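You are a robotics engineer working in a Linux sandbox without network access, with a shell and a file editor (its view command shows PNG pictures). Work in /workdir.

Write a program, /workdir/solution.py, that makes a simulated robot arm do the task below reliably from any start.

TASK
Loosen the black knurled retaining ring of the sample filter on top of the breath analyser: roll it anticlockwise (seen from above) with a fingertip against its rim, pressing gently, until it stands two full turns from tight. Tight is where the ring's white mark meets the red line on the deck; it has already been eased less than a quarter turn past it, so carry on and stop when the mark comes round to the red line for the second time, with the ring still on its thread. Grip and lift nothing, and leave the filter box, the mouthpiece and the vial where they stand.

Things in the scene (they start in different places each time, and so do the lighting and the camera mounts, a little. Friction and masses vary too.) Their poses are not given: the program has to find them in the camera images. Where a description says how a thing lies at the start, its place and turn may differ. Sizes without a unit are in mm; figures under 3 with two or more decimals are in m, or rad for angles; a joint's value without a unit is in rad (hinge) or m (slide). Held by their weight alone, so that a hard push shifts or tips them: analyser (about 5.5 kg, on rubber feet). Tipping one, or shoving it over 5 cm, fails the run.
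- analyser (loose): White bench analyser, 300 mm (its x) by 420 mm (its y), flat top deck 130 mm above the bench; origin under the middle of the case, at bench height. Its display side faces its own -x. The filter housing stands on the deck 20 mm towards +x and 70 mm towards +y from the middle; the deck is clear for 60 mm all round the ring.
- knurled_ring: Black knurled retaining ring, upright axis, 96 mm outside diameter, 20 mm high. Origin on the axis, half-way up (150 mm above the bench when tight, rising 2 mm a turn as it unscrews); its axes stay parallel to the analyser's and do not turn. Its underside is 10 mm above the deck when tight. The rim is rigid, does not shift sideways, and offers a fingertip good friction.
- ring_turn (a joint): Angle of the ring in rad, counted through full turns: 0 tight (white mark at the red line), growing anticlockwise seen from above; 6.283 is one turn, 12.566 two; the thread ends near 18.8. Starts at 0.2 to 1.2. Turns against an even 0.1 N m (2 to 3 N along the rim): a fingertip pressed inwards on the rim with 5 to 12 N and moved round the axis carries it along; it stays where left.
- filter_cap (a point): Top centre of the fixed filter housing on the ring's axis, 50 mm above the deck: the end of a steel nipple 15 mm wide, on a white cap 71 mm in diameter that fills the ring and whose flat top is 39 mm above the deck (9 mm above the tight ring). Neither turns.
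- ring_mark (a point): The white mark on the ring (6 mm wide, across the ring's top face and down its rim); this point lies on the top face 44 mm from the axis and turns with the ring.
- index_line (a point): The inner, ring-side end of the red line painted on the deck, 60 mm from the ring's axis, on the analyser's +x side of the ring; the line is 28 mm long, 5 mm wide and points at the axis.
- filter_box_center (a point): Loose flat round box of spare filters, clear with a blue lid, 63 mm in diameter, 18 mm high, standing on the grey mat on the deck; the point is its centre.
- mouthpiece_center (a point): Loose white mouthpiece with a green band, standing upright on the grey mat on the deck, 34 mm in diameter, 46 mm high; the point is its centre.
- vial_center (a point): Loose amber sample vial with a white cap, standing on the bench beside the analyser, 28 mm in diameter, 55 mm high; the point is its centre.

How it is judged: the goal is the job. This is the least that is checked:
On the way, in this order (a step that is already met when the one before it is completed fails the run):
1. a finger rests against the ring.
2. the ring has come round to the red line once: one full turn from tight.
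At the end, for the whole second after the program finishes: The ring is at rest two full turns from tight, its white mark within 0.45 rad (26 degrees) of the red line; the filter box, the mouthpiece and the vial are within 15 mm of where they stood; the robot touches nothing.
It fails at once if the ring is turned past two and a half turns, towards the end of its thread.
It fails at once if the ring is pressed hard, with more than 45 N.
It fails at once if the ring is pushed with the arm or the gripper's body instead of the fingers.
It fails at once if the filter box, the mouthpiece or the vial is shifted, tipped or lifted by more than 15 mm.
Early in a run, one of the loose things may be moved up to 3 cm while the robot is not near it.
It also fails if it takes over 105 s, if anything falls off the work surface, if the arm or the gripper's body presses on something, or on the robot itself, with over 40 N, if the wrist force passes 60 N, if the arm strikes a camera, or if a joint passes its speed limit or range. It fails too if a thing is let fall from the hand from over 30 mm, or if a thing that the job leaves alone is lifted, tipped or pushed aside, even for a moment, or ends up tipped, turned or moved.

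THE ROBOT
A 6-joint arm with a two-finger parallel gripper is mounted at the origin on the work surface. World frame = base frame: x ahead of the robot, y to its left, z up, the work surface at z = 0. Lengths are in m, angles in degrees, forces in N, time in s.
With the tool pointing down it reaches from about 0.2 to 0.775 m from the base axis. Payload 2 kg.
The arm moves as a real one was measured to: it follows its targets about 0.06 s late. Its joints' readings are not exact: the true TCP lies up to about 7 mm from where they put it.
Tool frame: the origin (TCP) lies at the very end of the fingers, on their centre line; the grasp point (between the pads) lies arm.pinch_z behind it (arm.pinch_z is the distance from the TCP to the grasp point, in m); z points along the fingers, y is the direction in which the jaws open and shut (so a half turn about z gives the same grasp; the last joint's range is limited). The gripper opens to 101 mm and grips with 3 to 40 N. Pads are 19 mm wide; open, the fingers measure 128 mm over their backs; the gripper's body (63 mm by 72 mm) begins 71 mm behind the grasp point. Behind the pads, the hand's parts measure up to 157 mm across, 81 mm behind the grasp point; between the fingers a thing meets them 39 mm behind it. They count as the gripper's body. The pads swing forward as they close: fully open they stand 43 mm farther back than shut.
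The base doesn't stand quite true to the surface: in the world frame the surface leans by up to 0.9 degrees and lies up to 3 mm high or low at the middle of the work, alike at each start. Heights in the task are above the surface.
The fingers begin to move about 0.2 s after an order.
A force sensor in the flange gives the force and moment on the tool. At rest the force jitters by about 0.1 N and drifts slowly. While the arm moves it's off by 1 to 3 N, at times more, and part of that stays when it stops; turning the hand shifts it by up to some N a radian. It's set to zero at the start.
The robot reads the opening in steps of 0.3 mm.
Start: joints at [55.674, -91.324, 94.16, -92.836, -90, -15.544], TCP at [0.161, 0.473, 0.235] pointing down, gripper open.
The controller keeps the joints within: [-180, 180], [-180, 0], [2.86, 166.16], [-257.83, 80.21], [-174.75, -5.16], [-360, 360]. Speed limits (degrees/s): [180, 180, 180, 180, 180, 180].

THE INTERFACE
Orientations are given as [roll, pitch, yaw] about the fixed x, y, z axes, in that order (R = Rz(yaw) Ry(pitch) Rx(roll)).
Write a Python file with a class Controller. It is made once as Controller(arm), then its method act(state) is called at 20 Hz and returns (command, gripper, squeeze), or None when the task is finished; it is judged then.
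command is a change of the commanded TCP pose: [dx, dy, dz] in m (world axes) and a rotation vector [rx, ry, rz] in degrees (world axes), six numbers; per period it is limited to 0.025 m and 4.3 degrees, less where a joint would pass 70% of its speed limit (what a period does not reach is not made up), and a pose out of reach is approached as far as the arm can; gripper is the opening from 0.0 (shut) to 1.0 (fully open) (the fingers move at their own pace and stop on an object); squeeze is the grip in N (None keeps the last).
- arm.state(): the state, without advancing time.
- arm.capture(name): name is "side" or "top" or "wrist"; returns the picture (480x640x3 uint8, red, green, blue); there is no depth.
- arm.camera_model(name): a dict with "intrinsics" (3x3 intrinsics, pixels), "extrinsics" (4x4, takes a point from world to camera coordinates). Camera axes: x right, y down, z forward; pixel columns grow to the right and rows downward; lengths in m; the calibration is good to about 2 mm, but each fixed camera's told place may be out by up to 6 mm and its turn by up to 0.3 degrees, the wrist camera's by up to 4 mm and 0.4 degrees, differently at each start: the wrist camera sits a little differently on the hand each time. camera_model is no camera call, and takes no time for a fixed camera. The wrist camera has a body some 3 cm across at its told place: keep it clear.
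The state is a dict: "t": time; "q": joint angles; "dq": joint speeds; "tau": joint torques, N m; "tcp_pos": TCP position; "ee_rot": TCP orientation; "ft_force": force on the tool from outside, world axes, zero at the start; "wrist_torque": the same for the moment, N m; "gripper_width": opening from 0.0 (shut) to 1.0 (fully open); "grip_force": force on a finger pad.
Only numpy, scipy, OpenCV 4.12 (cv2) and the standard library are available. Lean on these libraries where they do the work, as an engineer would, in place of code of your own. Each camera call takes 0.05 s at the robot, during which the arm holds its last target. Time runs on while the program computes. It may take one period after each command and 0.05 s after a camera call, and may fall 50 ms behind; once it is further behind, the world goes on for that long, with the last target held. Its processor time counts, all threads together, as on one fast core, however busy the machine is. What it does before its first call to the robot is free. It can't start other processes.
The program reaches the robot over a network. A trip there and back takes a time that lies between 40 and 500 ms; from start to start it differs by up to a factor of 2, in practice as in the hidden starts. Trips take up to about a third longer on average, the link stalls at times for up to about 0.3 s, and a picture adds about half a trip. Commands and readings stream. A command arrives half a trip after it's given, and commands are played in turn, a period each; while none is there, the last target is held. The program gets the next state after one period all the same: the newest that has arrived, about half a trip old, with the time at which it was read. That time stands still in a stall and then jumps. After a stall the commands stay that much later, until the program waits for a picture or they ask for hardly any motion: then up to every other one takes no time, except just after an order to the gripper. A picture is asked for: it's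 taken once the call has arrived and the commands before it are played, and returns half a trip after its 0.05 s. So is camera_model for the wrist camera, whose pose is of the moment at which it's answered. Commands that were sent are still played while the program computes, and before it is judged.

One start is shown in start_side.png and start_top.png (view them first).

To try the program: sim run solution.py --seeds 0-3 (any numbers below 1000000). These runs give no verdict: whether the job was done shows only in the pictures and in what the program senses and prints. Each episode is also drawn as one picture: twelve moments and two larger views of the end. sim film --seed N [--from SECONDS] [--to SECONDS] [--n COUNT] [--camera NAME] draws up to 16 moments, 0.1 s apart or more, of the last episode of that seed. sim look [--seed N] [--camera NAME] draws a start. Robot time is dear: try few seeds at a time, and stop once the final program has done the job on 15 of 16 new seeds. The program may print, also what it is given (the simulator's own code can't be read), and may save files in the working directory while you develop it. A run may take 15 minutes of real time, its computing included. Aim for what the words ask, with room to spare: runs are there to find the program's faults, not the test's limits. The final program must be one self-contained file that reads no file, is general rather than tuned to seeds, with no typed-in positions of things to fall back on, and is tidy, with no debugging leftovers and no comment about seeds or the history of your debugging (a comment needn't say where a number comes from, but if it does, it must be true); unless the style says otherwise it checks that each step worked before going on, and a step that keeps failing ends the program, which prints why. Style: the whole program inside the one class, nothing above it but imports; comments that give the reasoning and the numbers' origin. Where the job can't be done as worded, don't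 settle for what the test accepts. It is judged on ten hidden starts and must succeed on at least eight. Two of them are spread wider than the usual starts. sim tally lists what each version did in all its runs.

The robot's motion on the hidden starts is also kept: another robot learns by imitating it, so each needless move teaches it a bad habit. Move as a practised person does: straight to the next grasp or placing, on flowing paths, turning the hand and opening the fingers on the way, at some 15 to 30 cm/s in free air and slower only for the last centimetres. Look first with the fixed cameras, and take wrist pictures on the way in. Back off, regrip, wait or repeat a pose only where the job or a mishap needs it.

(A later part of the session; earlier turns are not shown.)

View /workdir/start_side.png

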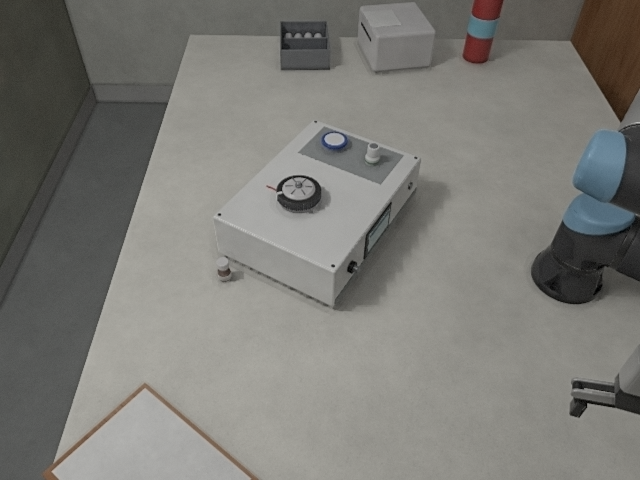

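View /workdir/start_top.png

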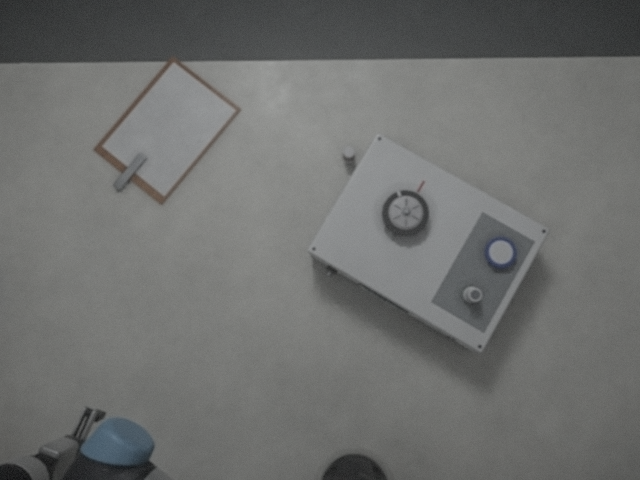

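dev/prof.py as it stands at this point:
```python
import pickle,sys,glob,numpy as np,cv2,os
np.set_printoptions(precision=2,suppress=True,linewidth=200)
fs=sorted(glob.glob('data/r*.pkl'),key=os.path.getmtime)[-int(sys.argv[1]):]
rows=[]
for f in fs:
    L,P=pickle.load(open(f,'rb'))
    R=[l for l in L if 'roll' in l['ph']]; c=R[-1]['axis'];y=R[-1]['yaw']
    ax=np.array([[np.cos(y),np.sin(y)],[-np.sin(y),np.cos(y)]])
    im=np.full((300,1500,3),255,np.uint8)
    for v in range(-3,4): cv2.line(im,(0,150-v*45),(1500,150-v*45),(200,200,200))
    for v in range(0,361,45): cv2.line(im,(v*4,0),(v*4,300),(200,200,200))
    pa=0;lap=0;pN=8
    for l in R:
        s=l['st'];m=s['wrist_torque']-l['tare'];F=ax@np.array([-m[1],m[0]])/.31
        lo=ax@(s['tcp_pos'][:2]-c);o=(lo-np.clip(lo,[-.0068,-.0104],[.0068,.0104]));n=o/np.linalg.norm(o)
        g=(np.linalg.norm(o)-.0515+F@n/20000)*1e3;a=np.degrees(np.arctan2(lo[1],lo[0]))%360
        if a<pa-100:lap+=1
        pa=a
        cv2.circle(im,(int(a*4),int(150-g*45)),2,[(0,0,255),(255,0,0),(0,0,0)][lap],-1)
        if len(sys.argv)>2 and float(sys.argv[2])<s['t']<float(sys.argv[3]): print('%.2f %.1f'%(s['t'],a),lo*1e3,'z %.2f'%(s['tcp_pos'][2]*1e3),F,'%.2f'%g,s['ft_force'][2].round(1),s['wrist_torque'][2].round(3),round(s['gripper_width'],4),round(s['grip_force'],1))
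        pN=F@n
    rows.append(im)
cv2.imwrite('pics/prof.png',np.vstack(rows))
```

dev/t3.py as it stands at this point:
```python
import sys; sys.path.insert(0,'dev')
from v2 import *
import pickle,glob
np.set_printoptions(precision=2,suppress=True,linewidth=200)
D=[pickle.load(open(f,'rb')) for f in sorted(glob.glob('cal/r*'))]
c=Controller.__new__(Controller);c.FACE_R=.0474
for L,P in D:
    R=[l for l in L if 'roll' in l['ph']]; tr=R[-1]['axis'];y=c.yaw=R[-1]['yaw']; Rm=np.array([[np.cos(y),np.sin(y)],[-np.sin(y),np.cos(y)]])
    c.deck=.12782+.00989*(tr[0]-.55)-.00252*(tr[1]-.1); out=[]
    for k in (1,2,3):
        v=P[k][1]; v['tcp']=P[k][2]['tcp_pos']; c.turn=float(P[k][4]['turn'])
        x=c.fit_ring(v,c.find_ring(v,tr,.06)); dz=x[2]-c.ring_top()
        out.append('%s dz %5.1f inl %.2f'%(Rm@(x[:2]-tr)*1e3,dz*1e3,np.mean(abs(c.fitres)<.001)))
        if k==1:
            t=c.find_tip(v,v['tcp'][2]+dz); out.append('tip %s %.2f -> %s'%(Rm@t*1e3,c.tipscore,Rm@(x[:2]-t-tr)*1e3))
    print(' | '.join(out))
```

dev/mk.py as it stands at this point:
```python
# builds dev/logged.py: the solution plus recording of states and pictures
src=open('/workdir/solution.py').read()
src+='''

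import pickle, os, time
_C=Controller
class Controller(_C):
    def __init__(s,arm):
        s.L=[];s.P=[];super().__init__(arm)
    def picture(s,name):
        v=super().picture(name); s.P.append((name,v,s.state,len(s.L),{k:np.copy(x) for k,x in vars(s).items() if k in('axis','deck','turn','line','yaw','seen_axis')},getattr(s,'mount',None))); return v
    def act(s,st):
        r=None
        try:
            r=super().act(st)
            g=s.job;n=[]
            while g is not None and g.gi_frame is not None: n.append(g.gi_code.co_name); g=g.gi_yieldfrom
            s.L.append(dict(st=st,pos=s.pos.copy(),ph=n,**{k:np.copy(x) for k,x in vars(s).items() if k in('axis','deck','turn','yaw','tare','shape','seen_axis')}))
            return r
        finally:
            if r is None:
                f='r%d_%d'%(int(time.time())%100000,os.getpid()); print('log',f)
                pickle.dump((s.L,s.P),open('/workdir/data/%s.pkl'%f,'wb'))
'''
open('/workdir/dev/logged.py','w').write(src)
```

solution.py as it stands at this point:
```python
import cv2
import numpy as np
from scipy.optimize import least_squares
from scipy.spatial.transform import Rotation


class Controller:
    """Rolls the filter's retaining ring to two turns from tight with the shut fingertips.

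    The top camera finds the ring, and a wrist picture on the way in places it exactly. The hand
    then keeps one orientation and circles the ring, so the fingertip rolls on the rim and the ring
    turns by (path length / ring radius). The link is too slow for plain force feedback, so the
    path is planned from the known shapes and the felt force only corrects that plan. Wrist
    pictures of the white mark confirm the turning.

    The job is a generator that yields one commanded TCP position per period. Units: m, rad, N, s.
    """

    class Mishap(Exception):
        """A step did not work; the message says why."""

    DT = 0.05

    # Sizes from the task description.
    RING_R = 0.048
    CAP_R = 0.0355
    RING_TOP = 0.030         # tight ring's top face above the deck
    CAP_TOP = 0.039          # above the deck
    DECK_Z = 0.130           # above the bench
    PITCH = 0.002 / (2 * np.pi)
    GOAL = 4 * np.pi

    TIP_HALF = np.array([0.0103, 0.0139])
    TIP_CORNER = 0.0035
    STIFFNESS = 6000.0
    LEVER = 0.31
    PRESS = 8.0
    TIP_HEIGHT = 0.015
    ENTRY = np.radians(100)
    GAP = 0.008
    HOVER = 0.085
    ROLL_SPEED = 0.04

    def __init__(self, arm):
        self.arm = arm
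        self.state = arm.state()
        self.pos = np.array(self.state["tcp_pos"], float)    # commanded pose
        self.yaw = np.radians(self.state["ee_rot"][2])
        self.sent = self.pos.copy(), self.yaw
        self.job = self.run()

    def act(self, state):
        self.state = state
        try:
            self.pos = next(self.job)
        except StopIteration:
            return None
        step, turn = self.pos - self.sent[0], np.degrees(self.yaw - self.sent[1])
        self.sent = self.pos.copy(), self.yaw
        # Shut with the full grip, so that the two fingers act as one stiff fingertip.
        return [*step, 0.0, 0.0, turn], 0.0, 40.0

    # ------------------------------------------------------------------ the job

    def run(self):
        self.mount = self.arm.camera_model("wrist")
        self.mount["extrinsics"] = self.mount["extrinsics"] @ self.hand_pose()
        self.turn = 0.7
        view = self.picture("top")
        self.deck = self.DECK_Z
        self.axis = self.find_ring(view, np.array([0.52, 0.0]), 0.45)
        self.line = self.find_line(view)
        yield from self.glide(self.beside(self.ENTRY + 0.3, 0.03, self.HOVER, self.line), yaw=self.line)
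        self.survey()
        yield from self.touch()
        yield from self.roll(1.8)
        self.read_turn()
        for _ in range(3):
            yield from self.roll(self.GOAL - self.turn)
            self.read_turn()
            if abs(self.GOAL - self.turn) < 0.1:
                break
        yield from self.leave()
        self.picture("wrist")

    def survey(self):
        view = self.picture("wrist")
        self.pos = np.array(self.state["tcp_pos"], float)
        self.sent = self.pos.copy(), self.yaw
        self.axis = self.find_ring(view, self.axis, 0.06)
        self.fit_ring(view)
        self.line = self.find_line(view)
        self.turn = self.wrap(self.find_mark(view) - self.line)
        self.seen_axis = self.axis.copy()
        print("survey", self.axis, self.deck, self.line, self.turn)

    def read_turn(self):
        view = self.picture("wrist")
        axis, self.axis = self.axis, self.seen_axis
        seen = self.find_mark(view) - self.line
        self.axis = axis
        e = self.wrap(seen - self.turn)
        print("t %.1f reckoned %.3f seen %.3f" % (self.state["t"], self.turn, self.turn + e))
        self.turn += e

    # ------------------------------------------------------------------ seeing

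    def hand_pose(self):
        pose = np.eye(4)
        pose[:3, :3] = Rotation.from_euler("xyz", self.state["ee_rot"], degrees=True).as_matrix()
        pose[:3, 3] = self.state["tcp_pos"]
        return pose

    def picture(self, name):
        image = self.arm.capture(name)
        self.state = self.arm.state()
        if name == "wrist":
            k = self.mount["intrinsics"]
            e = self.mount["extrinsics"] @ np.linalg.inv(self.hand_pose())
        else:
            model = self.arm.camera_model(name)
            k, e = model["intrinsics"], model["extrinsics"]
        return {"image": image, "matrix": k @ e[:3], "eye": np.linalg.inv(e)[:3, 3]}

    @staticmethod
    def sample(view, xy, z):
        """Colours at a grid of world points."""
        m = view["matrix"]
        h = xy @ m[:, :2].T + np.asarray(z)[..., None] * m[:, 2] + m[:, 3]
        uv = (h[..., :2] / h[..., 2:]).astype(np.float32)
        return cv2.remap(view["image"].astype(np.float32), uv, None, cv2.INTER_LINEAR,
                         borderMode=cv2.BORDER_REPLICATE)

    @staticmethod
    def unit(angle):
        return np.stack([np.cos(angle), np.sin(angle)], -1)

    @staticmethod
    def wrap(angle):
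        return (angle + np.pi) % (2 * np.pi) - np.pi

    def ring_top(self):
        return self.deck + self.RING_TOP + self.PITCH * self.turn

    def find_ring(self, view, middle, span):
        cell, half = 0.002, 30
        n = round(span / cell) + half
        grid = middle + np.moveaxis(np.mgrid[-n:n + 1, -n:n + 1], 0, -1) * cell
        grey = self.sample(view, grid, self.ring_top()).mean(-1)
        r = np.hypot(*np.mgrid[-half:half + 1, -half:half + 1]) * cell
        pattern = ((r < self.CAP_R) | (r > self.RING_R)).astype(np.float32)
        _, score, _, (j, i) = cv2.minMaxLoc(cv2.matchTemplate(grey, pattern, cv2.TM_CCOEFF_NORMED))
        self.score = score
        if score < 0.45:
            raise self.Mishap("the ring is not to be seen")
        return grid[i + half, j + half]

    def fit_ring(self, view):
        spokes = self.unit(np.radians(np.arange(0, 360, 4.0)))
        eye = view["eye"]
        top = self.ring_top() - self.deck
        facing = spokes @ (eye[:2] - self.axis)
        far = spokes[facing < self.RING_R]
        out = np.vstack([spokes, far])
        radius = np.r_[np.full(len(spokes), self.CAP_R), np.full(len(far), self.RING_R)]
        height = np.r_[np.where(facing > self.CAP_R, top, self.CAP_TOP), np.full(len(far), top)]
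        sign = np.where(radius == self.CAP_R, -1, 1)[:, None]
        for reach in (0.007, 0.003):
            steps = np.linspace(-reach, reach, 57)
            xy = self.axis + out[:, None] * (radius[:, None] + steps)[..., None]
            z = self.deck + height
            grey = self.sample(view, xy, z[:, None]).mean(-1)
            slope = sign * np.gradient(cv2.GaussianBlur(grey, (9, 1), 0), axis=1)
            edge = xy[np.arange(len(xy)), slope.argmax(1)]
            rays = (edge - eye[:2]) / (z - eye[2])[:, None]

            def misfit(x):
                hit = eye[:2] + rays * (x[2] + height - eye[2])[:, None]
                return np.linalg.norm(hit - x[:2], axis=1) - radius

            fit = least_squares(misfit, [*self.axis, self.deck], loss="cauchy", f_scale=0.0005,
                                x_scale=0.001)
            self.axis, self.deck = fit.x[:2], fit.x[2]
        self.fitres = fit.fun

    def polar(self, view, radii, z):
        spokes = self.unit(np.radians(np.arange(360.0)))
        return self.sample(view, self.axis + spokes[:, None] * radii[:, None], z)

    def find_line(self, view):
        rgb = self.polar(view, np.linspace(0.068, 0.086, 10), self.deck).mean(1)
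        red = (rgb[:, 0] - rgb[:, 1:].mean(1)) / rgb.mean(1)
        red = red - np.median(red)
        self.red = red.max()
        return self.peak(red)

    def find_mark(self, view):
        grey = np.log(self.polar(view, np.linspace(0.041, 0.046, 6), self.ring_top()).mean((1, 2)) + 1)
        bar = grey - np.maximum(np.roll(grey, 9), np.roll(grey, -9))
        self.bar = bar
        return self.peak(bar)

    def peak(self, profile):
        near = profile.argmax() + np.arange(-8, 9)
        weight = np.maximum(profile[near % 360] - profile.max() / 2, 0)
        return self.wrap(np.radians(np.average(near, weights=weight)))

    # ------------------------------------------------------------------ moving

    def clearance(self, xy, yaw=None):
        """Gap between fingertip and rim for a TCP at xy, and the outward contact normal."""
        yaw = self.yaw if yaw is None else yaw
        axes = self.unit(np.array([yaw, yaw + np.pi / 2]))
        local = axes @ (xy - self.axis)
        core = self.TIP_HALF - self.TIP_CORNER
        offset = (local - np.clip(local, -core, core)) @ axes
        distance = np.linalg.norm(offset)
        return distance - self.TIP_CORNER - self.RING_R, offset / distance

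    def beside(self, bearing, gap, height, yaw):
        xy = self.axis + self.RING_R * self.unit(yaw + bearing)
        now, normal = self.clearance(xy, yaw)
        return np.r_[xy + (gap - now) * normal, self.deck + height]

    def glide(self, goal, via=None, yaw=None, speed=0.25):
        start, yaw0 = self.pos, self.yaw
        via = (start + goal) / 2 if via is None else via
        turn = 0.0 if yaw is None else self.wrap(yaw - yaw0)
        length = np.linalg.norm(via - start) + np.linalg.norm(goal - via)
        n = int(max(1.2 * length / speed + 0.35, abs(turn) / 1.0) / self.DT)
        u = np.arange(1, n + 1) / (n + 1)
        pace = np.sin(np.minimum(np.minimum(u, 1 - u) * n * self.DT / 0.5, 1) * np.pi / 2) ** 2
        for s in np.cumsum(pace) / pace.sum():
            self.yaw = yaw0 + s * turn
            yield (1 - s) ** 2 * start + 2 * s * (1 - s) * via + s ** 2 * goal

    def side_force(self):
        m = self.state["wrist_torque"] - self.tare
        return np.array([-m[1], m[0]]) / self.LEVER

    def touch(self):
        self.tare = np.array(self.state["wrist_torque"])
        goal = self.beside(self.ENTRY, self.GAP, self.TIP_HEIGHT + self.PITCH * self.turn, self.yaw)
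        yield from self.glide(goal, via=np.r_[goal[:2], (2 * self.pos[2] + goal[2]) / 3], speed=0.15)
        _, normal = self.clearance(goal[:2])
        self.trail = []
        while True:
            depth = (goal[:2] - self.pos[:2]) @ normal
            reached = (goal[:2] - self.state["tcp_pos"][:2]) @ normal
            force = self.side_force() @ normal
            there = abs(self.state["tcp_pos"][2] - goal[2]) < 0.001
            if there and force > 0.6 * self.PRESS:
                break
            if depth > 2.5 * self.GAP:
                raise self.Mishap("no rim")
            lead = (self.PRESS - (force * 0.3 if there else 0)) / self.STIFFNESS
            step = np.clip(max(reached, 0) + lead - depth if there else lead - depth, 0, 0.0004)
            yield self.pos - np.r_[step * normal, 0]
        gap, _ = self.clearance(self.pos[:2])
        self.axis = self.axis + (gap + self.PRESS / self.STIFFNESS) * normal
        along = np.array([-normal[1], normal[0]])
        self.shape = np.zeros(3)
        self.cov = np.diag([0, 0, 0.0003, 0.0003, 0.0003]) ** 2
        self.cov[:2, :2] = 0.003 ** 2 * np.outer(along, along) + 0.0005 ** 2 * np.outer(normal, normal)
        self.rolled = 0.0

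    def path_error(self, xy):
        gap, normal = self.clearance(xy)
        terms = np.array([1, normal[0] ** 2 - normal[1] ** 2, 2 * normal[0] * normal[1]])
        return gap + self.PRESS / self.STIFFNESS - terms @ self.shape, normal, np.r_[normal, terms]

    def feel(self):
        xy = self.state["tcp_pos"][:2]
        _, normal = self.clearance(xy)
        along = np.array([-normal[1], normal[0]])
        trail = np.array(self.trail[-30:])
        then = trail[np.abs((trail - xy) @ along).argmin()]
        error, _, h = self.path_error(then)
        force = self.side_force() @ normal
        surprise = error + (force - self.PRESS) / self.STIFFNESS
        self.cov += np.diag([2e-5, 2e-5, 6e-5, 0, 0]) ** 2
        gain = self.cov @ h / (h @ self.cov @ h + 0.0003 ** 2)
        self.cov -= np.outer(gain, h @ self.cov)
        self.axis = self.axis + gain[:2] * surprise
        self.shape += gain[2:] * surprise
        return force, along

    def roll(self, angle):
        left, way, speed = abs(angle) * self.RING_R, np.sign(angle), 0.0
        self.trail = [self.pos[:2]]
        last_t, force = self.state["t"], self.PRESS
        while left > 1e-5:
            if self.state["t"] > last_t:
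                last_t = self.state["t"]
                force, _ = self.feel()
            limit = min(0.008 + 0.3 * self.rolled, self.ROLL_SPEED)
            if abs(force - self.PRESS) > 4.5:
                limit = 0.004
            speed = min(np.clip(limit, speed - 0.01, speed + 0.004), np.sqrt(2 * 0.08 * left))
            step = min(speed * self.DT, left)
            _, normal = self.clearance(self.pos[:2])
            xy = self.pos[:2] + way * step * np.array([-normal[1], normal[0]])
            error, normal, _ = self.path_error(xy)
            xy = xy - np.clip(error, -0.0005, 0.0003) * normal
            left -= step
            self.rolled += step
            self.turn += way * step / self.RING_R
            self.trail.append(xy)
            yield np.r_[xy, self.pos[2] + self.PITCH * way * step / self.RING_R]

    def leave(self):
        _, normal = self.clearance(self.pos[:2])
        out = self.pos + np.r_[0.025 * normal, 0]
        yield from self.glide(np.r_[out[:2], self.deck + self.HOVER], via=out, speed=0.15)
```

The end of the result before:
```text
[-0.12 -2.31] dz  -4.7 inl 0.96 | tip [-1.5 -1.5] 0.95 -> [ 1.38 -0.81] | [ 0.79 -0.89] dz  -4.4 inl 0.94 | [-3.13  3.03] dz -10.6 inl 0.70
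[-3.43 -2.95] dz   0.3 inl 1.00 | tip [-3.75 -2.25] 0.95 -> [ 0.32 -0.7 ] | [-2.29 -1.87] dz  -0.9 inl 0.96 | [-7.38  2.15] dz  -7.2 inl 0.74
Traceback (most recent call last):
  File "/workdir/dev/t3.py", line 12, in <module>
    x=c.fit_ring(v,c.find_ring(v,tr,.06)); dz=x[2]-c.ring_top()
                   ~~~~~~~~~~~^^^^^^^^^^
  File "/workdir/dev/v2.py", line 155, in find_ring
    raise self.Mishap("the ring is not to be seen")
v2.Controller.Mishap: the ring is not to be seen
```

```bash
cd /workdir; sed -i 's/for k in (1,2,3)/for k in (1,2)/' dev/t3.py; python3 dev/t3.py
```

```text
[-0.12 -2.31] dz  -4.7 inl 0.96 | tip [-1.5 -1.5] 0.95 -> [ 1.38 -0.81] | [ 0.79 -0.89] dz  -4.4 inl 0.94
[-3.43 -2.95] dz   0.3 inl 1.00 | tip [-3.75 -2.25] 0.95 -> [ 0.32 -0.7 ] | [-2.29 -1.87] dz  -0.9 inl 0.96
[-3.21  0.83] dz  -0.8 inl 1.00 | tip [-3.25  1.25] 0.95 -> [ 0.04 -0.42] | [-1.19  1.74] dz  -0.2 inl 0.93
[-0.   -1.95] dz   0.5 inl 0.99 | tip [-1.25 -1.5 ] 0.95 -> [ 1.25 -0.45] | [ 1.55 -1.22] dz   0.4 inl 0.95
[ 2.34 -3.12] dz  -2.3 inl 0.99 | tip [ 1.25 -2.5 ] 0.95 -> [ 1.09 -0.62] | [ 3.13 -2.39] dz  -2.9 inl 0.94
[ 0.1  -0.77] dz   0.7 inl 0.99 | tip [-1.25 -0.25] 0.95 -> [ 1.35 -0.52] | [0.76 0.03] dz   0.1 inl 0.96
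[-0.4  -3.77] dz   0.7 inl 0.98 | tip [-1.75 -3.  ] 0.95 -> [ 1.35 -0.77] | [ 0.82 -2.14] dz   1.6 inl 0.95
[-1.69 -1.89] dz   0.4 inl 0.99 | tip [-2.25  0.  ] 0.95 -> [ 0.56 -1.89] | [-0.36 -0.11] dz   0.1 inl 0.92
```

```bash
cd /workdir; cat > solution.py <<'E'
import cv2
import numpy as np
from scipy.optimize import least_squares
from scipy.spatial.transform import Rotation


class Controller:
    """Rolls the filter's retaining ring to two turns from tight with the shut fingertips.

    The top camera finds the ring and one wrist picture on the way in places it exactly. The hand
    then keeps its orientation and circles the ring, so the fingertip rolls on the rim and the ring
    turns by path length over radius. The link is too slow for plain force feedback: the path is
    planned from the known shapes, and the felt force only corrects that plan. The turns are
    counted from the path, and the last bit is read off the white mark.

    The job is a generator that yields one commanded TCP position per period. Units are m, rad, N
    and s. A bearing is the fingertip's direction from the ring's axis, anticlockwise from the
    hand's x axis (the side that carries the wrist camera).
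    """

    class Mishap(Exception):
        """A step did not work; the message says why."""

    # From the task description.
    DT = 0.05
    GOAL = 4 * np.pi
    START_TURN = 0.7                        # middle of the stated 0.2 to 1.2
    PITCH = 0.002 / (2 * np.pi)             # the ring's rise per radian
    RING_R, CAP_R = 0.048, 0.0355
    DECK, RING_TOP = 0.130, 0.030           # above the bench; above the deck, when tight
    TIP_SEEN = (0.0095, 0.0135)             # half sizes of the shut fingertips along hand x and y
    PRESS = 8.0                             # within the stated 5 to 12 N

    # Measured on this robot in practice runs.
    BENCH = (0.00989, -0.00252, -0.00737)   # bench z = ax + by + c, from touching the deck
    FACE_R = 0.0474                         # edge of the ring's top face as pictures show it
    STIFFNESS = 6000.0                      # side force per metre commanded into the rim
    TIP_STIFFNESS = 20000.0                 # the same per metre that the joints report
    LEVER = 0.31                            # wrist moment per side force at the fingertip
    ROLL_R = 0.0465                         # commanded path per radian of the ring
    TIP_FELT = np.array([0.0102, 0.0131])   # half sizes of the fingertips as the rim meets them
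    TIP_CORNER = 0.0035                     # radius of their corners
    # How far the felt outline departs from that rounded box (degrees of bearing, mm). The two
    # fingers are alike, so it repeats every half turn.
    RELIEF = np.array([(0, 0), (100, 0), (102, -0.2), (115, -0.2), (117, 0), (137, 0),
                       (139, -0.4), (152, -0.4), (154, 0)]).T

    # Choices.
    # In trials the rim caught the wider part of the fingers with their tip 4 mm above the deck,
    # and from 8 mm up their corners pressed unevenly.
    TIP_HEIGHT = 0.006
    HOVER = 0.085                           # above the deck; clears the 50 mm nipple well
    GAP = 0.004                             # left to the rim on the way down; pictures err by 1-2 mm
    # The job takes about 1.4 laps. Starting at this bearing, with the hand turned this far from
    # the red line, it ends behind the ring, where the wrist camera sees ring, mark and line.
    ENTRY, HAND_TO_LINE = np.radians(55), np.radians(45)
    LOOKOUT = np.radians(100)               # on the way in, with the ring beside the fingers
    ROLL_SPEED = 0.05
    TOLERANCE = 0.12                        # about a quarter of the 0.45 rad allowed
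    DEADLINE = 95.0                         # leaves time to withdraw within the 105 s

    def __init__(self, arm):
        self.arm = arm
        self.state = arm.state()
        self.pos = np.array(self.state["tcp_pos"], float)   # commanded position and yaw
        self.yaw = np.radians(self.state["ee_rot"][2])
        self.sent = self.pos, self.yaw
        # Asked once, at rest: each request for the wrist camera's pose costs a round trip.
        model = arm.camera_model("wrist")
        self.wrist = model["intrinsics"], model["extrinsics"] @ self.hand_pose()
        self.axis = self.line = None                        # ring centre; red line's direction
        self.turn = self.START_TURN                         # ring angle from tight
        self.tare = None                                    # sensor readings in free air
        self.size = self.cov = None                         # see feel()
        self.job = self.run()

    def act(self, state):
        self.state = state
        pos = next(self.job, None)
        if pos is None:
            return None
        step, spin = pos - self.sent[0], np.degrees(self.yaw - self.sent[1])
        self.pos, self.sent = pos, (pos, self.yaw)
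        # Shut with the full grip, so that the two fingers act as one stiff fingertip.
        return [*step, 0.0, 0.0, spin], 0.0, 40.0

    # ---------------------------------------------------------------------------------- the job

    def run(self):
        for _ in range(4):
            try:
                yield from self.attempt()
                print(f"Done: the ring stands {self.turn / (2 * np.pi):.3f} turns from tight.")
                return
            except self.Mishap as why:
                print(f"At {self.state['t']:.1f} s: {why}.")
                trouble = why
                yield from self.withdraw()
            if self.state["t"] > self.DEADLINE - 10:
                break
        print(f"Giving up: {trouble}.")

    def attempt(self):
        """Does what is left of the job, starting clear of the ring."""
        if self.line is None:
            self.locate()
        yaw = self.line + self.HAND_TO_LINE
        yield from self.glide(self.beside(self.LOOKOUT, 0.025, self.HOVER, yaw), yaw=yaw)
        self.survey()
        if abs(self.GOAL - self.turn) < self.TOLERANCE:
            return
        yield from self.touch()
        for _ in range(3):
            yield from self.roll()
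            self.read_ring(self.picture("wrist"))
            if abs(self.GOAL - self.turn) < self.TOLERANCE:
                break
        yield from self.withdraw()
        self.read_ring(self.picture("wrist"))
        if abs(self.GOAL - self.turn) > 2 * self.TOLERANCE:
            raise self.Mishap(f"the mark is {self.turn - self.GOAL:+.2f} rad off the line")

    def locate(self):
        """Finds ring and red line roughly with a fixed camera, anywhere ahead within reach."""
        for name in ("top", "side"):
            view = self.picture(name)
            self.axis = self.find_ring(view, np.array([0.5, 0.0]), 0.4)
            if self.axis is not None:
                self.line = self.find_line(view, self.axis)
            if self.line is not None:
                return
        raise self.Mishap("neither fixed camera shows the ring and its red line")

    def survey(self):
        """Places the ring relative to the fingertip, from one wrist picture at rest."""
        view = self.picture("wrist")
        self.pos = np.array(self.state["tcp_pos"], float)
        self.sent = self.pos, self.yaw
        # Turning the hand shifts the sensor's zero; from here on it is not turned any more.
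        self.tare = np.array(self.state["ft_force"]), np.array(self.state["wrist_torque"])
        # The analyser may have been moved: aim any further look at where the ring is now.
        rough = self.find_ring(view, self.axis, 0.06)
        if rough is not None:
            self.axis = rough
        centre = self.read_ring(view)
        # The camera's mounting error shifts ring and fingertip alike, so it cancels out.
        too_high = centre[2] - self.ring_top(centre[:2])
        self.axis = centre[:2] - self.find_tip(view, self.pos[2] + too_high)

    # ----------------------------------------------------------------------------------- seeing

    def hand_pose(self):
        pose = np.eye(4)
        pose[:3, :3] = Rotation.from_euler("xyz", self.state["ee_rot"], degrees=True).as_matrix()
        pose[:3, 3] = self.state["tcp_pos"]
        return pose

    def picture(self, name):
        image = self.arm.capture(name).astype(np.float32)
        self.state = self.arm.state()
        if name == "wrist":
            lens, pose = self.wrist[0], self.wrist[1] @ np.linalg.inv(self.hand_pose())
        else:
            model = self.arm.camera_model(name)
            lens, pose = model["intrinsics"], model["extrinsics"]
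        return {"image": image, "matrix": lens @ pose[:3], "eye": np.linalg.inv(pose)[:3, 3]}

    @staticmethod
    def sample(view, xy, z):
        """Colours at a grid of world points at height z; mid grey outside the picture."""
        m = view["matrix"]
        h = xy @ m[:, :2].T + z * m[:, 2] + m[:, 3]
        pixels = (h[..., :2] / h[..., 2:]).astype(np.float32)
        return cv2.remap(view["image"], pixels, None, cv2.INTER_LINEAR, borderValue=(128,) * 3)

    @staticmethod
    def grid(n, cell):
        return np.moveaxis(np.mgrid[-n:n + 1, -n:n + 1], 0, -1) * cell

    @staticmethod
    def match(grey, light):
        """Best correlation with a light/dark pattern, and the pattern's row and column there."""
        scores = cv2.matchTemplate(grey, light.astype(np.float32), cv2.TM_CCOEFF_NORMED)
        _, score, _, (column, row) = cv2.minMaxLoc(scores)
        return score, row, column

    def find_ring(self, view, middle, span):
        """Rough centre of the dark ring between light cap and light deck, or None."""
        cell, half = 0.002, 30
        points = middle + self.grid(round(span / cell) + half, cell)
        r = np.linalg.norm(self.grid(half, cell), axis=-1)
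        grey = self.sample(view, points, self.ring_top(middle)).mean(-1)
        score, i, j = self.match(grey, (r < self.CAP_R) | (r > self.RING_R))
        # In practice pictures the ring scored 0.47 or more, and anything else 0.42 or less.
        return points[i + half, j + half] if score > 0.45 else None

    def fit_ring(self, view, axis):
        """Centre (x, y, z) of the ring's top face, from its inner and outer edges."""
        eye = view["eye"]
        spokes = self.unit(np.radians(np.arange(0, 360, 3.0)))
        # Seen aslant, the cap hides the far inner edge and the rim blurs the near outer one.
        towards = spokes @ (eye[:2] - axis)
        inner, outer = spokes[towards > -0.04], spokes[towards < 0.04]
        spokes = np.vstack([inner, outer])
        radius = np.repeat([self.CAP_R, self.FACE_R], [len(inner), len(outer)])
        lighter_outwards = np.repeat([-1, 1], [len(inner), len(outer)])

        def misfit(c, rays):
            return np.linalg.norm(eye[:2] + rays * (c[2] - eye[2]) - c[:2], axis=1) - radius

        centre = np.r_[axis, self.ring_top(axis)]
        for reach in (0.007, 0.003):
            r = radius[:, None] + np.linspace(-reach, reach, 57)
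            xy = centre[:2] + spokes[:, None] * r[..., None]
            grey = cv2.GaussianBlur(self.sample(view, xy, centre[2]).mean(-1), (9, 1), 0)
            edge = (lighter_outwards[:, None] * np.gradient(grey, axis=1)).argmax(1)
            rays = (xy[np.arange(len(xy)), edge] - eye[:2]) / (centre[2] - eye[2])
            fit = least_squares(misfit, centre, args=(rays,), loss="cauchy", f_scale=0.0005,
                                x_scale=0.001)
            centre = fit.x
        # The height may be off by the camera's 4 mm plus about as much from the fit.
        if np.mean(np.abs(fit.fun) < 0.001) < 0.7 or abs(centre[2] - self.ring_top(axis)) > 0.01:
            raise self.Mishap("the ring's outline is unclear in the wrist picture")
        return centre

    def find_tip(self, view, z):
        """How far from the TCP the wrist picture shows the dark fingertip's end, at height z."""
        cell, half = 0.00025, 72
        offsets = self.grid(half + 40, cell)[half:] @ self.hand_axes(self.yaw)
        x, y = np.moveaxis(self.grid(half, cell)[half:], -1, 0)
        grey = self.sample(view, self.pos[:2] + offsets, z).mean(-1)
        score, i, j = self.match(grey, (x > self.TIP_SEEN[0]) | (np.abs(y) > self.TIP_SEEN[1]))
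        if score < 0.85:                    # it scores about 0.95 against the bare deck
            raise self.Mishap("the fingertip is unclear in the wrist picture")
        return offsets[i, j + half]

    def around(self, view, axis, r0, r1, z):
        """Mean colour between two radii, for each degree round the axis."""
        spokes = self.unit(np.radians(np.arange(360.0)))
        return self.sample(view, axis + spokes[:, None] * np.linspace(r0, r1, 8)[:, None], z).mean(1)

    @staticmethod
    def peak(profile, least):
        """Direction of the peak of a profile from around(), or None if it is too low."""
        if profile.max() < least:
            return None
        near = profile.argmax() + np.arange(-8, 9)
        weights = np.maximum(profile[near % 360] - profile.max() / 2, 0)
        return np.radians(np.average(near, weights=weights))

    def find_line(self, view, axis, too_high=0.0):
        rgb = self.around(view, axis, 0.066, 0.084, self.deck(axis) + too_high)
        red = (rgb[:, 0] - rgb[:, 1:].mean(1)) / (rgb.mean(1) + 20)
        return self.peak(red - np.median(red), 0.05)

    def read_ring(self, view):
        """Corrects the ring's angle from a wrist picture; returns its centre as seen there."""
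        rough = self.find_ring(view, self.axis, 0.02)
        if rough is None:
            raise self.Mishap("the ring is not in the wrist picture")
        centre = self.fit_ring(view, rough)
        line = self.find_line(view, centre[:2], centre[2] - self.ring_top(rough))
        if line is not None:                # otherwise it is out of view, and still where it was
            self.line = line
        # The mark is 8 degrees wide and, unlike a glint or the hand, has black on both sides.
        light = np.log1p(self.around(view, centre[:2], 0.040, 0.046, centre[2]).mean(1))
        mark = self.peak(light - np.maximum(np.roll(light, 9), np.roll(light, -9)), 0.35)
        if mark is None:
            raise self.Mishap("the white mark is hidden")
        # A picture gives the angle within a turn; the whole turns come from the count so far.
        self.turn += self.wrap(mark - self.line - self.turn)
        return centre

    # --------------------------------------------------------------------------------- geometry

    @staticmethod
    def unit(angle):
        return np.stack([np.cos(angle), np.sin(angle)], -1)

    @staticmethod
    def wrap(angle):
        return (angle + np.pi) % (2 * np.pi) - np.pi

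    def hand_axes(self, yaw):
        return self.unit(np.array([yaw, yaw + np.pi / 2]))

    def deck(self, xy):
        return np.dot(self.BENCH, [*xy, 1.0]) + self.DECK

    def ring_top(self, xy):
        return self.deck(xy) + self.RING_TOP + self.PITCH * self.turn

    def rim(self, xy, yaw):
        """For a TCP at xy: the gap to the rim, its outward normal and its anticlockwise tangent."""
        axes = self.hand_axes(yaw)
        local = axes @ (xy - self.axis)
        core = self.TIP_FELT - self.TIP_CORNER
        out = (local - np.clip(local, -core, core)) @ axes
        distance = np.linalg.norm(out)
        relief = np.interp(np.degrees(np.arctan2(local[1], local[0])), *self.RELIEF, period=180)
        gap = distance - self.TIP_CORNER - self.RING_R - relief / 1000
        return gap, out / distance, np.array([-out[1], out[0]]) / distance

    def beside(self, bearing, gap, height, yaw):
        """TCP position at about this bearing, with this gap to the rim and height over the deck."""
        xy = self.axis + (self.RING_R + gap) * self.unit(yaw + bearing)
        now, normal, _ = self.rim(xy, yaw)
        xy = xy + (gap - now) * normal
        return np.r_[xy, self.deck(xy) + height]

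    # ----------------------------------------------------------------------------------- moving

    def glide(self, goal, via=None, yaw=None, speed=0.28):
        """Free move on a Bezier curve that leans towards via, turning the hand on the way."""
        start, first_yaw = self.pos, self.yaw
        via = (start + goal) / 2 if via is None else via
        spin = 0.0 if yaw is None else self.wrap(yaw - first_yaw)
        length = np.linalg.norm(via - start) + np.linalg.norm(goal - via)
        ramp = 0.4                          # time to gain or lose speed
        n = int((max(length / speed, abs(spin) / 1.0) + ramp) / self.DT)    # spin at 1 rad/s at most
        edge = np.minimum(np.arange(1, n + 1), np.arange(n, 0, -1)) * self.DT
        pace = np.sin(np.minimum(edge / ramp, 1) * np.pi / 2) ** 2
        for s in np.cumsum(pace) / pace.sum():
            self.yaw = first_yaw + s * spin
            yield (1 - s) ** 2 * start + 2 * s * (1 - s) * via + s ** 2 * goal

    def side_force(self):
        """Level force on the fingertip. The moment gives it with far less error than ft_force."""
        moment = self.state["wrist_torque"] - self.tare[1]
        force = np.array([-moment[1], moment[0]]) / self.LEVER
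        # The analyser was seen to slide at 16 to 20 N; only a brief knock reads above that.
        if np.linalg.norm(force) > 25 or self.state["ft_force"][2] - self.tare[0][2] > 20:
            raise self.Mishap("the finger is pressing too hard on something")
        return force

    def touch(self):
        """Comes down beside the rim and closes in until it is felt."""
        start = self.beside(self.ENTRY, self.GAP, self.TIP_HEIGHT + self.PITCH * self.turn, self.yaw)
        via = self.beside(self.ENTRY, 2 * self.GAP, 0.75 * self.HOVER, self.yaw)
        yield from self.glide(start, via, speed=0.18)
        _, normal, tangent = self.rim(start[:2], self.yaw)
        depth = 0.0
        while True:
            tcp, force = self.state["tcp_pos"], self.side_force() @ normal
            arrived = abs(tcp[2] - start[2]) < 0.001
            if arrived and force > 2.0:
                break
            if depth > 2.5 * self.GAP or self.state["t"] > self.DEADLINE:
                raise self.Mishap("the rim is not where the picture showed it")
            # Stay at most one pressing depth ahead of the last reported place: however late
            # the readings come, the first touch is then no harder than the rolling.
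            reached = max((start - tcp)[:2] @ normal, 0.0) if arrived else 0.0
            depth = np.clip(reached + self.PRESS / self.STIFFNESS, depth, depth + 0.0004)
            yield start - np.r_[depth * normal, 0.0]
        gap, _, _ = self.rim(tcp[:2], self.yaw)
        self.axis = self.axis + (gap + force / self.TIP_STIFFNESS) * normal
        # The touch fixes the centre across the rim; along it, it is as good as the picture.
        self.size = np.zeros(3)
        self.cov = np.eye(5) * 0.0002 ** 2
        self.cov[:2, :2] += np.outer(tangent, tangent) * 0.001 ** 2

    def off_path(self, xy):
        """How far xy lies outside the path that presses as wanted, the normal there, and how
        the path's place depends on centre and size."""
        gap, normal, _ = self.rim(xy, self.yaw)
        terms = np.array([1.0, normal[0] ** 2 - normal[1] ** 2, 2 * normal[0] * normal[1]])
        return gap + self.PRESS / self.STIFFNESS - terms @ self.size, normal, np.r_[normal, terms]

    def feel(self, commanded, press):
        """Kalman update of the path from the pressing force that a commanded point gave.

        The unknowns are the centre and the size: an offset all round, and two oval terms because
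        the arm yields more in one direction than in the other.
        """
        outside, _, h = self.off_path(commanded)
        surprise = outside + (press - self.PRESS) / self.STIFFNESS
        self.cov += np.diag([1e-5, 1e-5, 2.5e-5, 0.0, 0.0]) ** 2    # drift allowed per reading
        gain = self.cov @ h / (h @ self.cov @ h + 0.0004 ** 2)      # the outline's unevenness
        self.cov -= np.outer(gain, h @ self.cov)
        self.axis = self.axis + gain[:2] * surprise
        self.size += gain[2:] * surprise

    def roll(self):
        """Rolls along the rim until the counted angle reaches the goal."""
        way = np.sign(self.GOAL - self.turn)
        trail, last = [self.pos[:2]], self.state
        speed = rolled = 0.0
        press, last_good = self.PRESS, last["t"]
        while (left := way * (self.GOAL - self.turn) * self.ROLL_R) > 1e-5:
            if self.state["t"] > last["t"]:
                tcp, force = self.state["tcp_pos"][:2], self.side_force()
                _, normal, tangent = self.rim(tcp, self.yaw)
                press, drag = force @ normal, -way * force @ tangent
                # The reading is old: credit it to the command that led to the reported place.
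                recent = np.array(trail[-30:])
                self.feel(recent[np.abs((recent - tcp) @ tangent).argmin()], press)
                # A turning ring drags with 2 to 3 N. Less means that the finger skids, which
                # must not be counted; far more, that the ring is stuck.
                if drag < 1.2:
                    self.turn -= (tcp - last["tcp_pos"][:2]) @ tangent / self.ROLL_R
                elif drag < 5.0:
                    last_good = self.state["t"]
                last = self.state
                if last["t"] - last_good > 2.5:
                    raise self.Mishap("the ring does not follow the finger")
                if last["t"] > self.DEADLINE:
                    raise self.Mishap("time is up")
            # Gather speed while the first arc settles the centre; creep if the force is far off.
            wanted = min(0.015 + 0.8 * rolled, self.ROLL_SPEED) if 1.5 < press < 15 else 0.008
            speed = min(np.clip(wanted, speed - 0.008, speed + 0.005), np.sqrt(2 * 0.1 * left))
            step = min(speed * self.DT, left)
            xy = self.pos[:2] + way * step * self.rim(self.pos[:2], self.yaw)[2]
            outside, normal, _ = self.off_path(xy)
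            xy = xy - np.clip(outside, -0.0006, 0.0004) * normal
            trail.append(xy)
            rolled += step
            self.turn += way * step / self.ROLL_R
            # Rise with the ring, to keep the same part of the finger on the rim.
            yield np.r_[xy, self.deck(xy) + self.TIP_HEIGHT + self.PITCH * self.turn]

    def withdraw(self):
        """Leaves the rim straight outwards, so as not to turn it, and curves up clear of it."""
        if self.axis is None or self.pos[2] > self.deck(self.axis) + self.HOVER - 0.01:
            return
        out = self.pos[:2] + 0.012 * self.rim(self.pos[:2], self.yaw)[1]
        goal = np.r_[out, self.deck(out) + self.HOVER]
        yield from self.glide(goal, np.r_[out, self.pos[2]], speed=0.15)
E
cat > dev/mk.py <<'E'
# builds dev/logged.py: the solution plus recording of states and pictures
src=open('/workdir/solution.py').read()
src+='''

import pickle, os, time
_C=Controller
class Controller(_C):
    def __init__(s,arm):
        s.L=[];s.P=[];super().__init__(arm)
    def picture(s,name):
        v=super().picture(name); s.P.append((name,dict(v,image=v['image'].astype(np.uint8)),s.state,len(s.L),{k:np.copy(x) for k,x in vars(s).items() if k in('axis','turn','line','yaw')})); return v
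    def survey(s):
        a=s.axis; super().survey(); s.seen_axis=s.axis.copy(); print('survey - top',((s.axis-a)*1e3).round(1),'axis',s.axis.round(3))
    def read_ring(s,v):
        a=s.turn; c=super().read_ring(v); print('t %.1f reckoned %.3f seen %.3f line %.3f dz %.1f'%(s.state['t'],a,s.turn,s.wrap(s.line),(c[2]-s.ring_top(c[:2]))*1e3)); return c
    def act(s,st):
        r=None
        try:
            r=super().act(st)
            g=s.job;n=[]
            while g is not None and g.gi_frame is not None: n.append(g.gi_code.co_name); g=g.gi_yieldfrom
            d=dict(st=st,pos=s.pos.copy(),ph=n,**{k:np.copy(x) for k,x in vars(s).items() if k in('axis','turn','yaw','seen_axis')},shape=np.copy(s.size),deck=0.)
            if s.tare is not None: d['tare']=s.tare[1]
            s.L.append(d)
            return r
        finally:
            if r is None:
                f='r%d_%d'%(int(time.time())%100000,os.getpid()); print('log',f)
                pickle.dump((s.L,s.P),open('/workdir/data/%s.pkl'%f,'wb'))
'''
open('/workdir/dev/logged.py','w').write(src)
E
python3 dev/mk.py; sim run dev/logged.py --seeds 9-12 | grep -v drawn; python3 dev/an.py 4; python3 dev/prof.py 4
```

View /workdir/pics/an.png

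View /workdir/pics/prof.png

```text
seed 9: ran (21.82 s)
  peaks (forces smoothed over 0.04 s; joint_speed as a share of its limit): {'wrist_N': 11.59, 'joint_speed': 0.24}
  printed:
    t 3.4 reckoned 0.700 seen 0.910 line 0.755 dz -0.5
    survey - top [-12.2  -1.5] axis [0.648 0.118]
    At 18.2 s: the ring's outline is unclear in the wrist picture.
    t 20.4 reckoned 12.566 seen 12.474 line 0.777 dz -7.0
    survey - top [1.4 0.4] axis [0.65  0.119]
    Done: the ring stands 1.985 turns from tight.
    log r22373_13794
seed 10: ran (25.21 s)
  peaks (forces smoothed over 0.04 s; joint_speed as a share of its limit): {'wrist_N': 12.99, 'joint_speed': 0.21}
  printed:
    t 3.4 reckoned 0.700 seen 0.945 line -0.498 dz -3.4
    survey - top [-2.9  1.5] axis [ 0.641 -0.076]
    At 17.7 s: the ring's outline is unclear in the wrist picture.
    t 19.8 reckoned 12.566 seen 12.441 line -0.474 dz -9.2
    survey - top [ 0.5 -2.6] axis [ 0.642 -0.079]
    At 22.0 s: the ring is not in the wrist picture.
    t 23.9 reckoned 12.566 seen 12.560 line -0.474 dz -9.8
    survey - top [-1.3 -2.9] axis [ 0.641 -0.079]
    Done: the ring stands 1.999 turns from tight.
    log r22375_13798
seed 11: ran (24.07 s)
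  peaks (forces smoothed over 0.04 s; joint_speed as a share of its limit): {'wrist_N': 12.66, 'joint_speed': 0.21}
  printed:
    t 2.7 reckoned 0.700 seen 0.720 line -0.336 dz -1.9
    survey - top [ 2.1 -0.6] axis [0.504 0.041]
    At 16.7 s: the ring's outline is unclear in the wrist picture.
    t 18.9 reckoned 12.566 seen 12.443 line -0.318 dz -6.3
    survey - top [ 0.9 -3.9] axis [0.505 0.039]
    At 20.9 s: the ring is not in the wrist picture.
    t 22.7 reckoned 12.566 seen 12.554 line -0.317 dz -6.7
    survey - top [-1.3 -3.9] axis [0.504 0.039]
    Done: the ring stands 1.998 turns from tight.
    log r22376_13796
seed 12: ran (24.75 s)
  peaks (forces smoothed over 0.04 s; joint_speed as a share of its limit): {'wrist_N': 12.38, 'joint_speed': 0.21}
  printed:
    t 2.2 reckoned 0.700 seen 1.129 line 0.137 dz 0.5
    survey - top [-3.2 -4.2] axis [0.455 0.236]
    At 16.2 s: the ring's outline is unclear in the wrist picture.
    At 18.4 s: the ring's outline is unclear in the wrist picture.
    t 19.1 reckoned 12.566 seen 12.431 line 0.154 dz -3.8
    survey - top [ 1.5 -4.6] axis [0.456 0.235]
    At 21.5 s: the ring is not in the wrist picture.
    t 23.4 reckoned 12.566 seen 12.558 line 0.155 dz -4.1
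    survey - top [ 0.5 -3.1] axis [0.456 0.234]
    Done: the ring stands 1.999 turns from tight.
    log r22374_13797
4 run
data/r22373_13794.pkl T 19.9 N [ 2.68  4.3   7.88 11.14 11.6 ] axis [648.66 118.51] touch-seen [0.83 0.03] shape [0.05 0.29 0.32] deck 0.0 yaw 1.54
data/r22374_13797.pkl T 23.0 N [ 2.5   4.94  7.8  11.09 11.5 ] axis [455.27 237.45] touch-seen [-0.92  2.85] shape [-0.1   0.08  0.06] deck 0.0 yaw 0.92
data/r22375_13798.pkl T 23.6 N [ 2.06  3.85  8.03 12.03 12.93] axis [642.32 -76.26] touch-seen [0.75 2.39] shape [-0.08  0.07 -0.06] deck 0.0 yaw 0.29
data/r22376_13796.pkl T 22.4 N [ 2.22  4.1   7.95 11.32 11.65] axis [505.39  43.37] touch-seen [0.6  3.88] shape [-0.02  0.02 -0.01] deck 0.0 yaw 0.45
```

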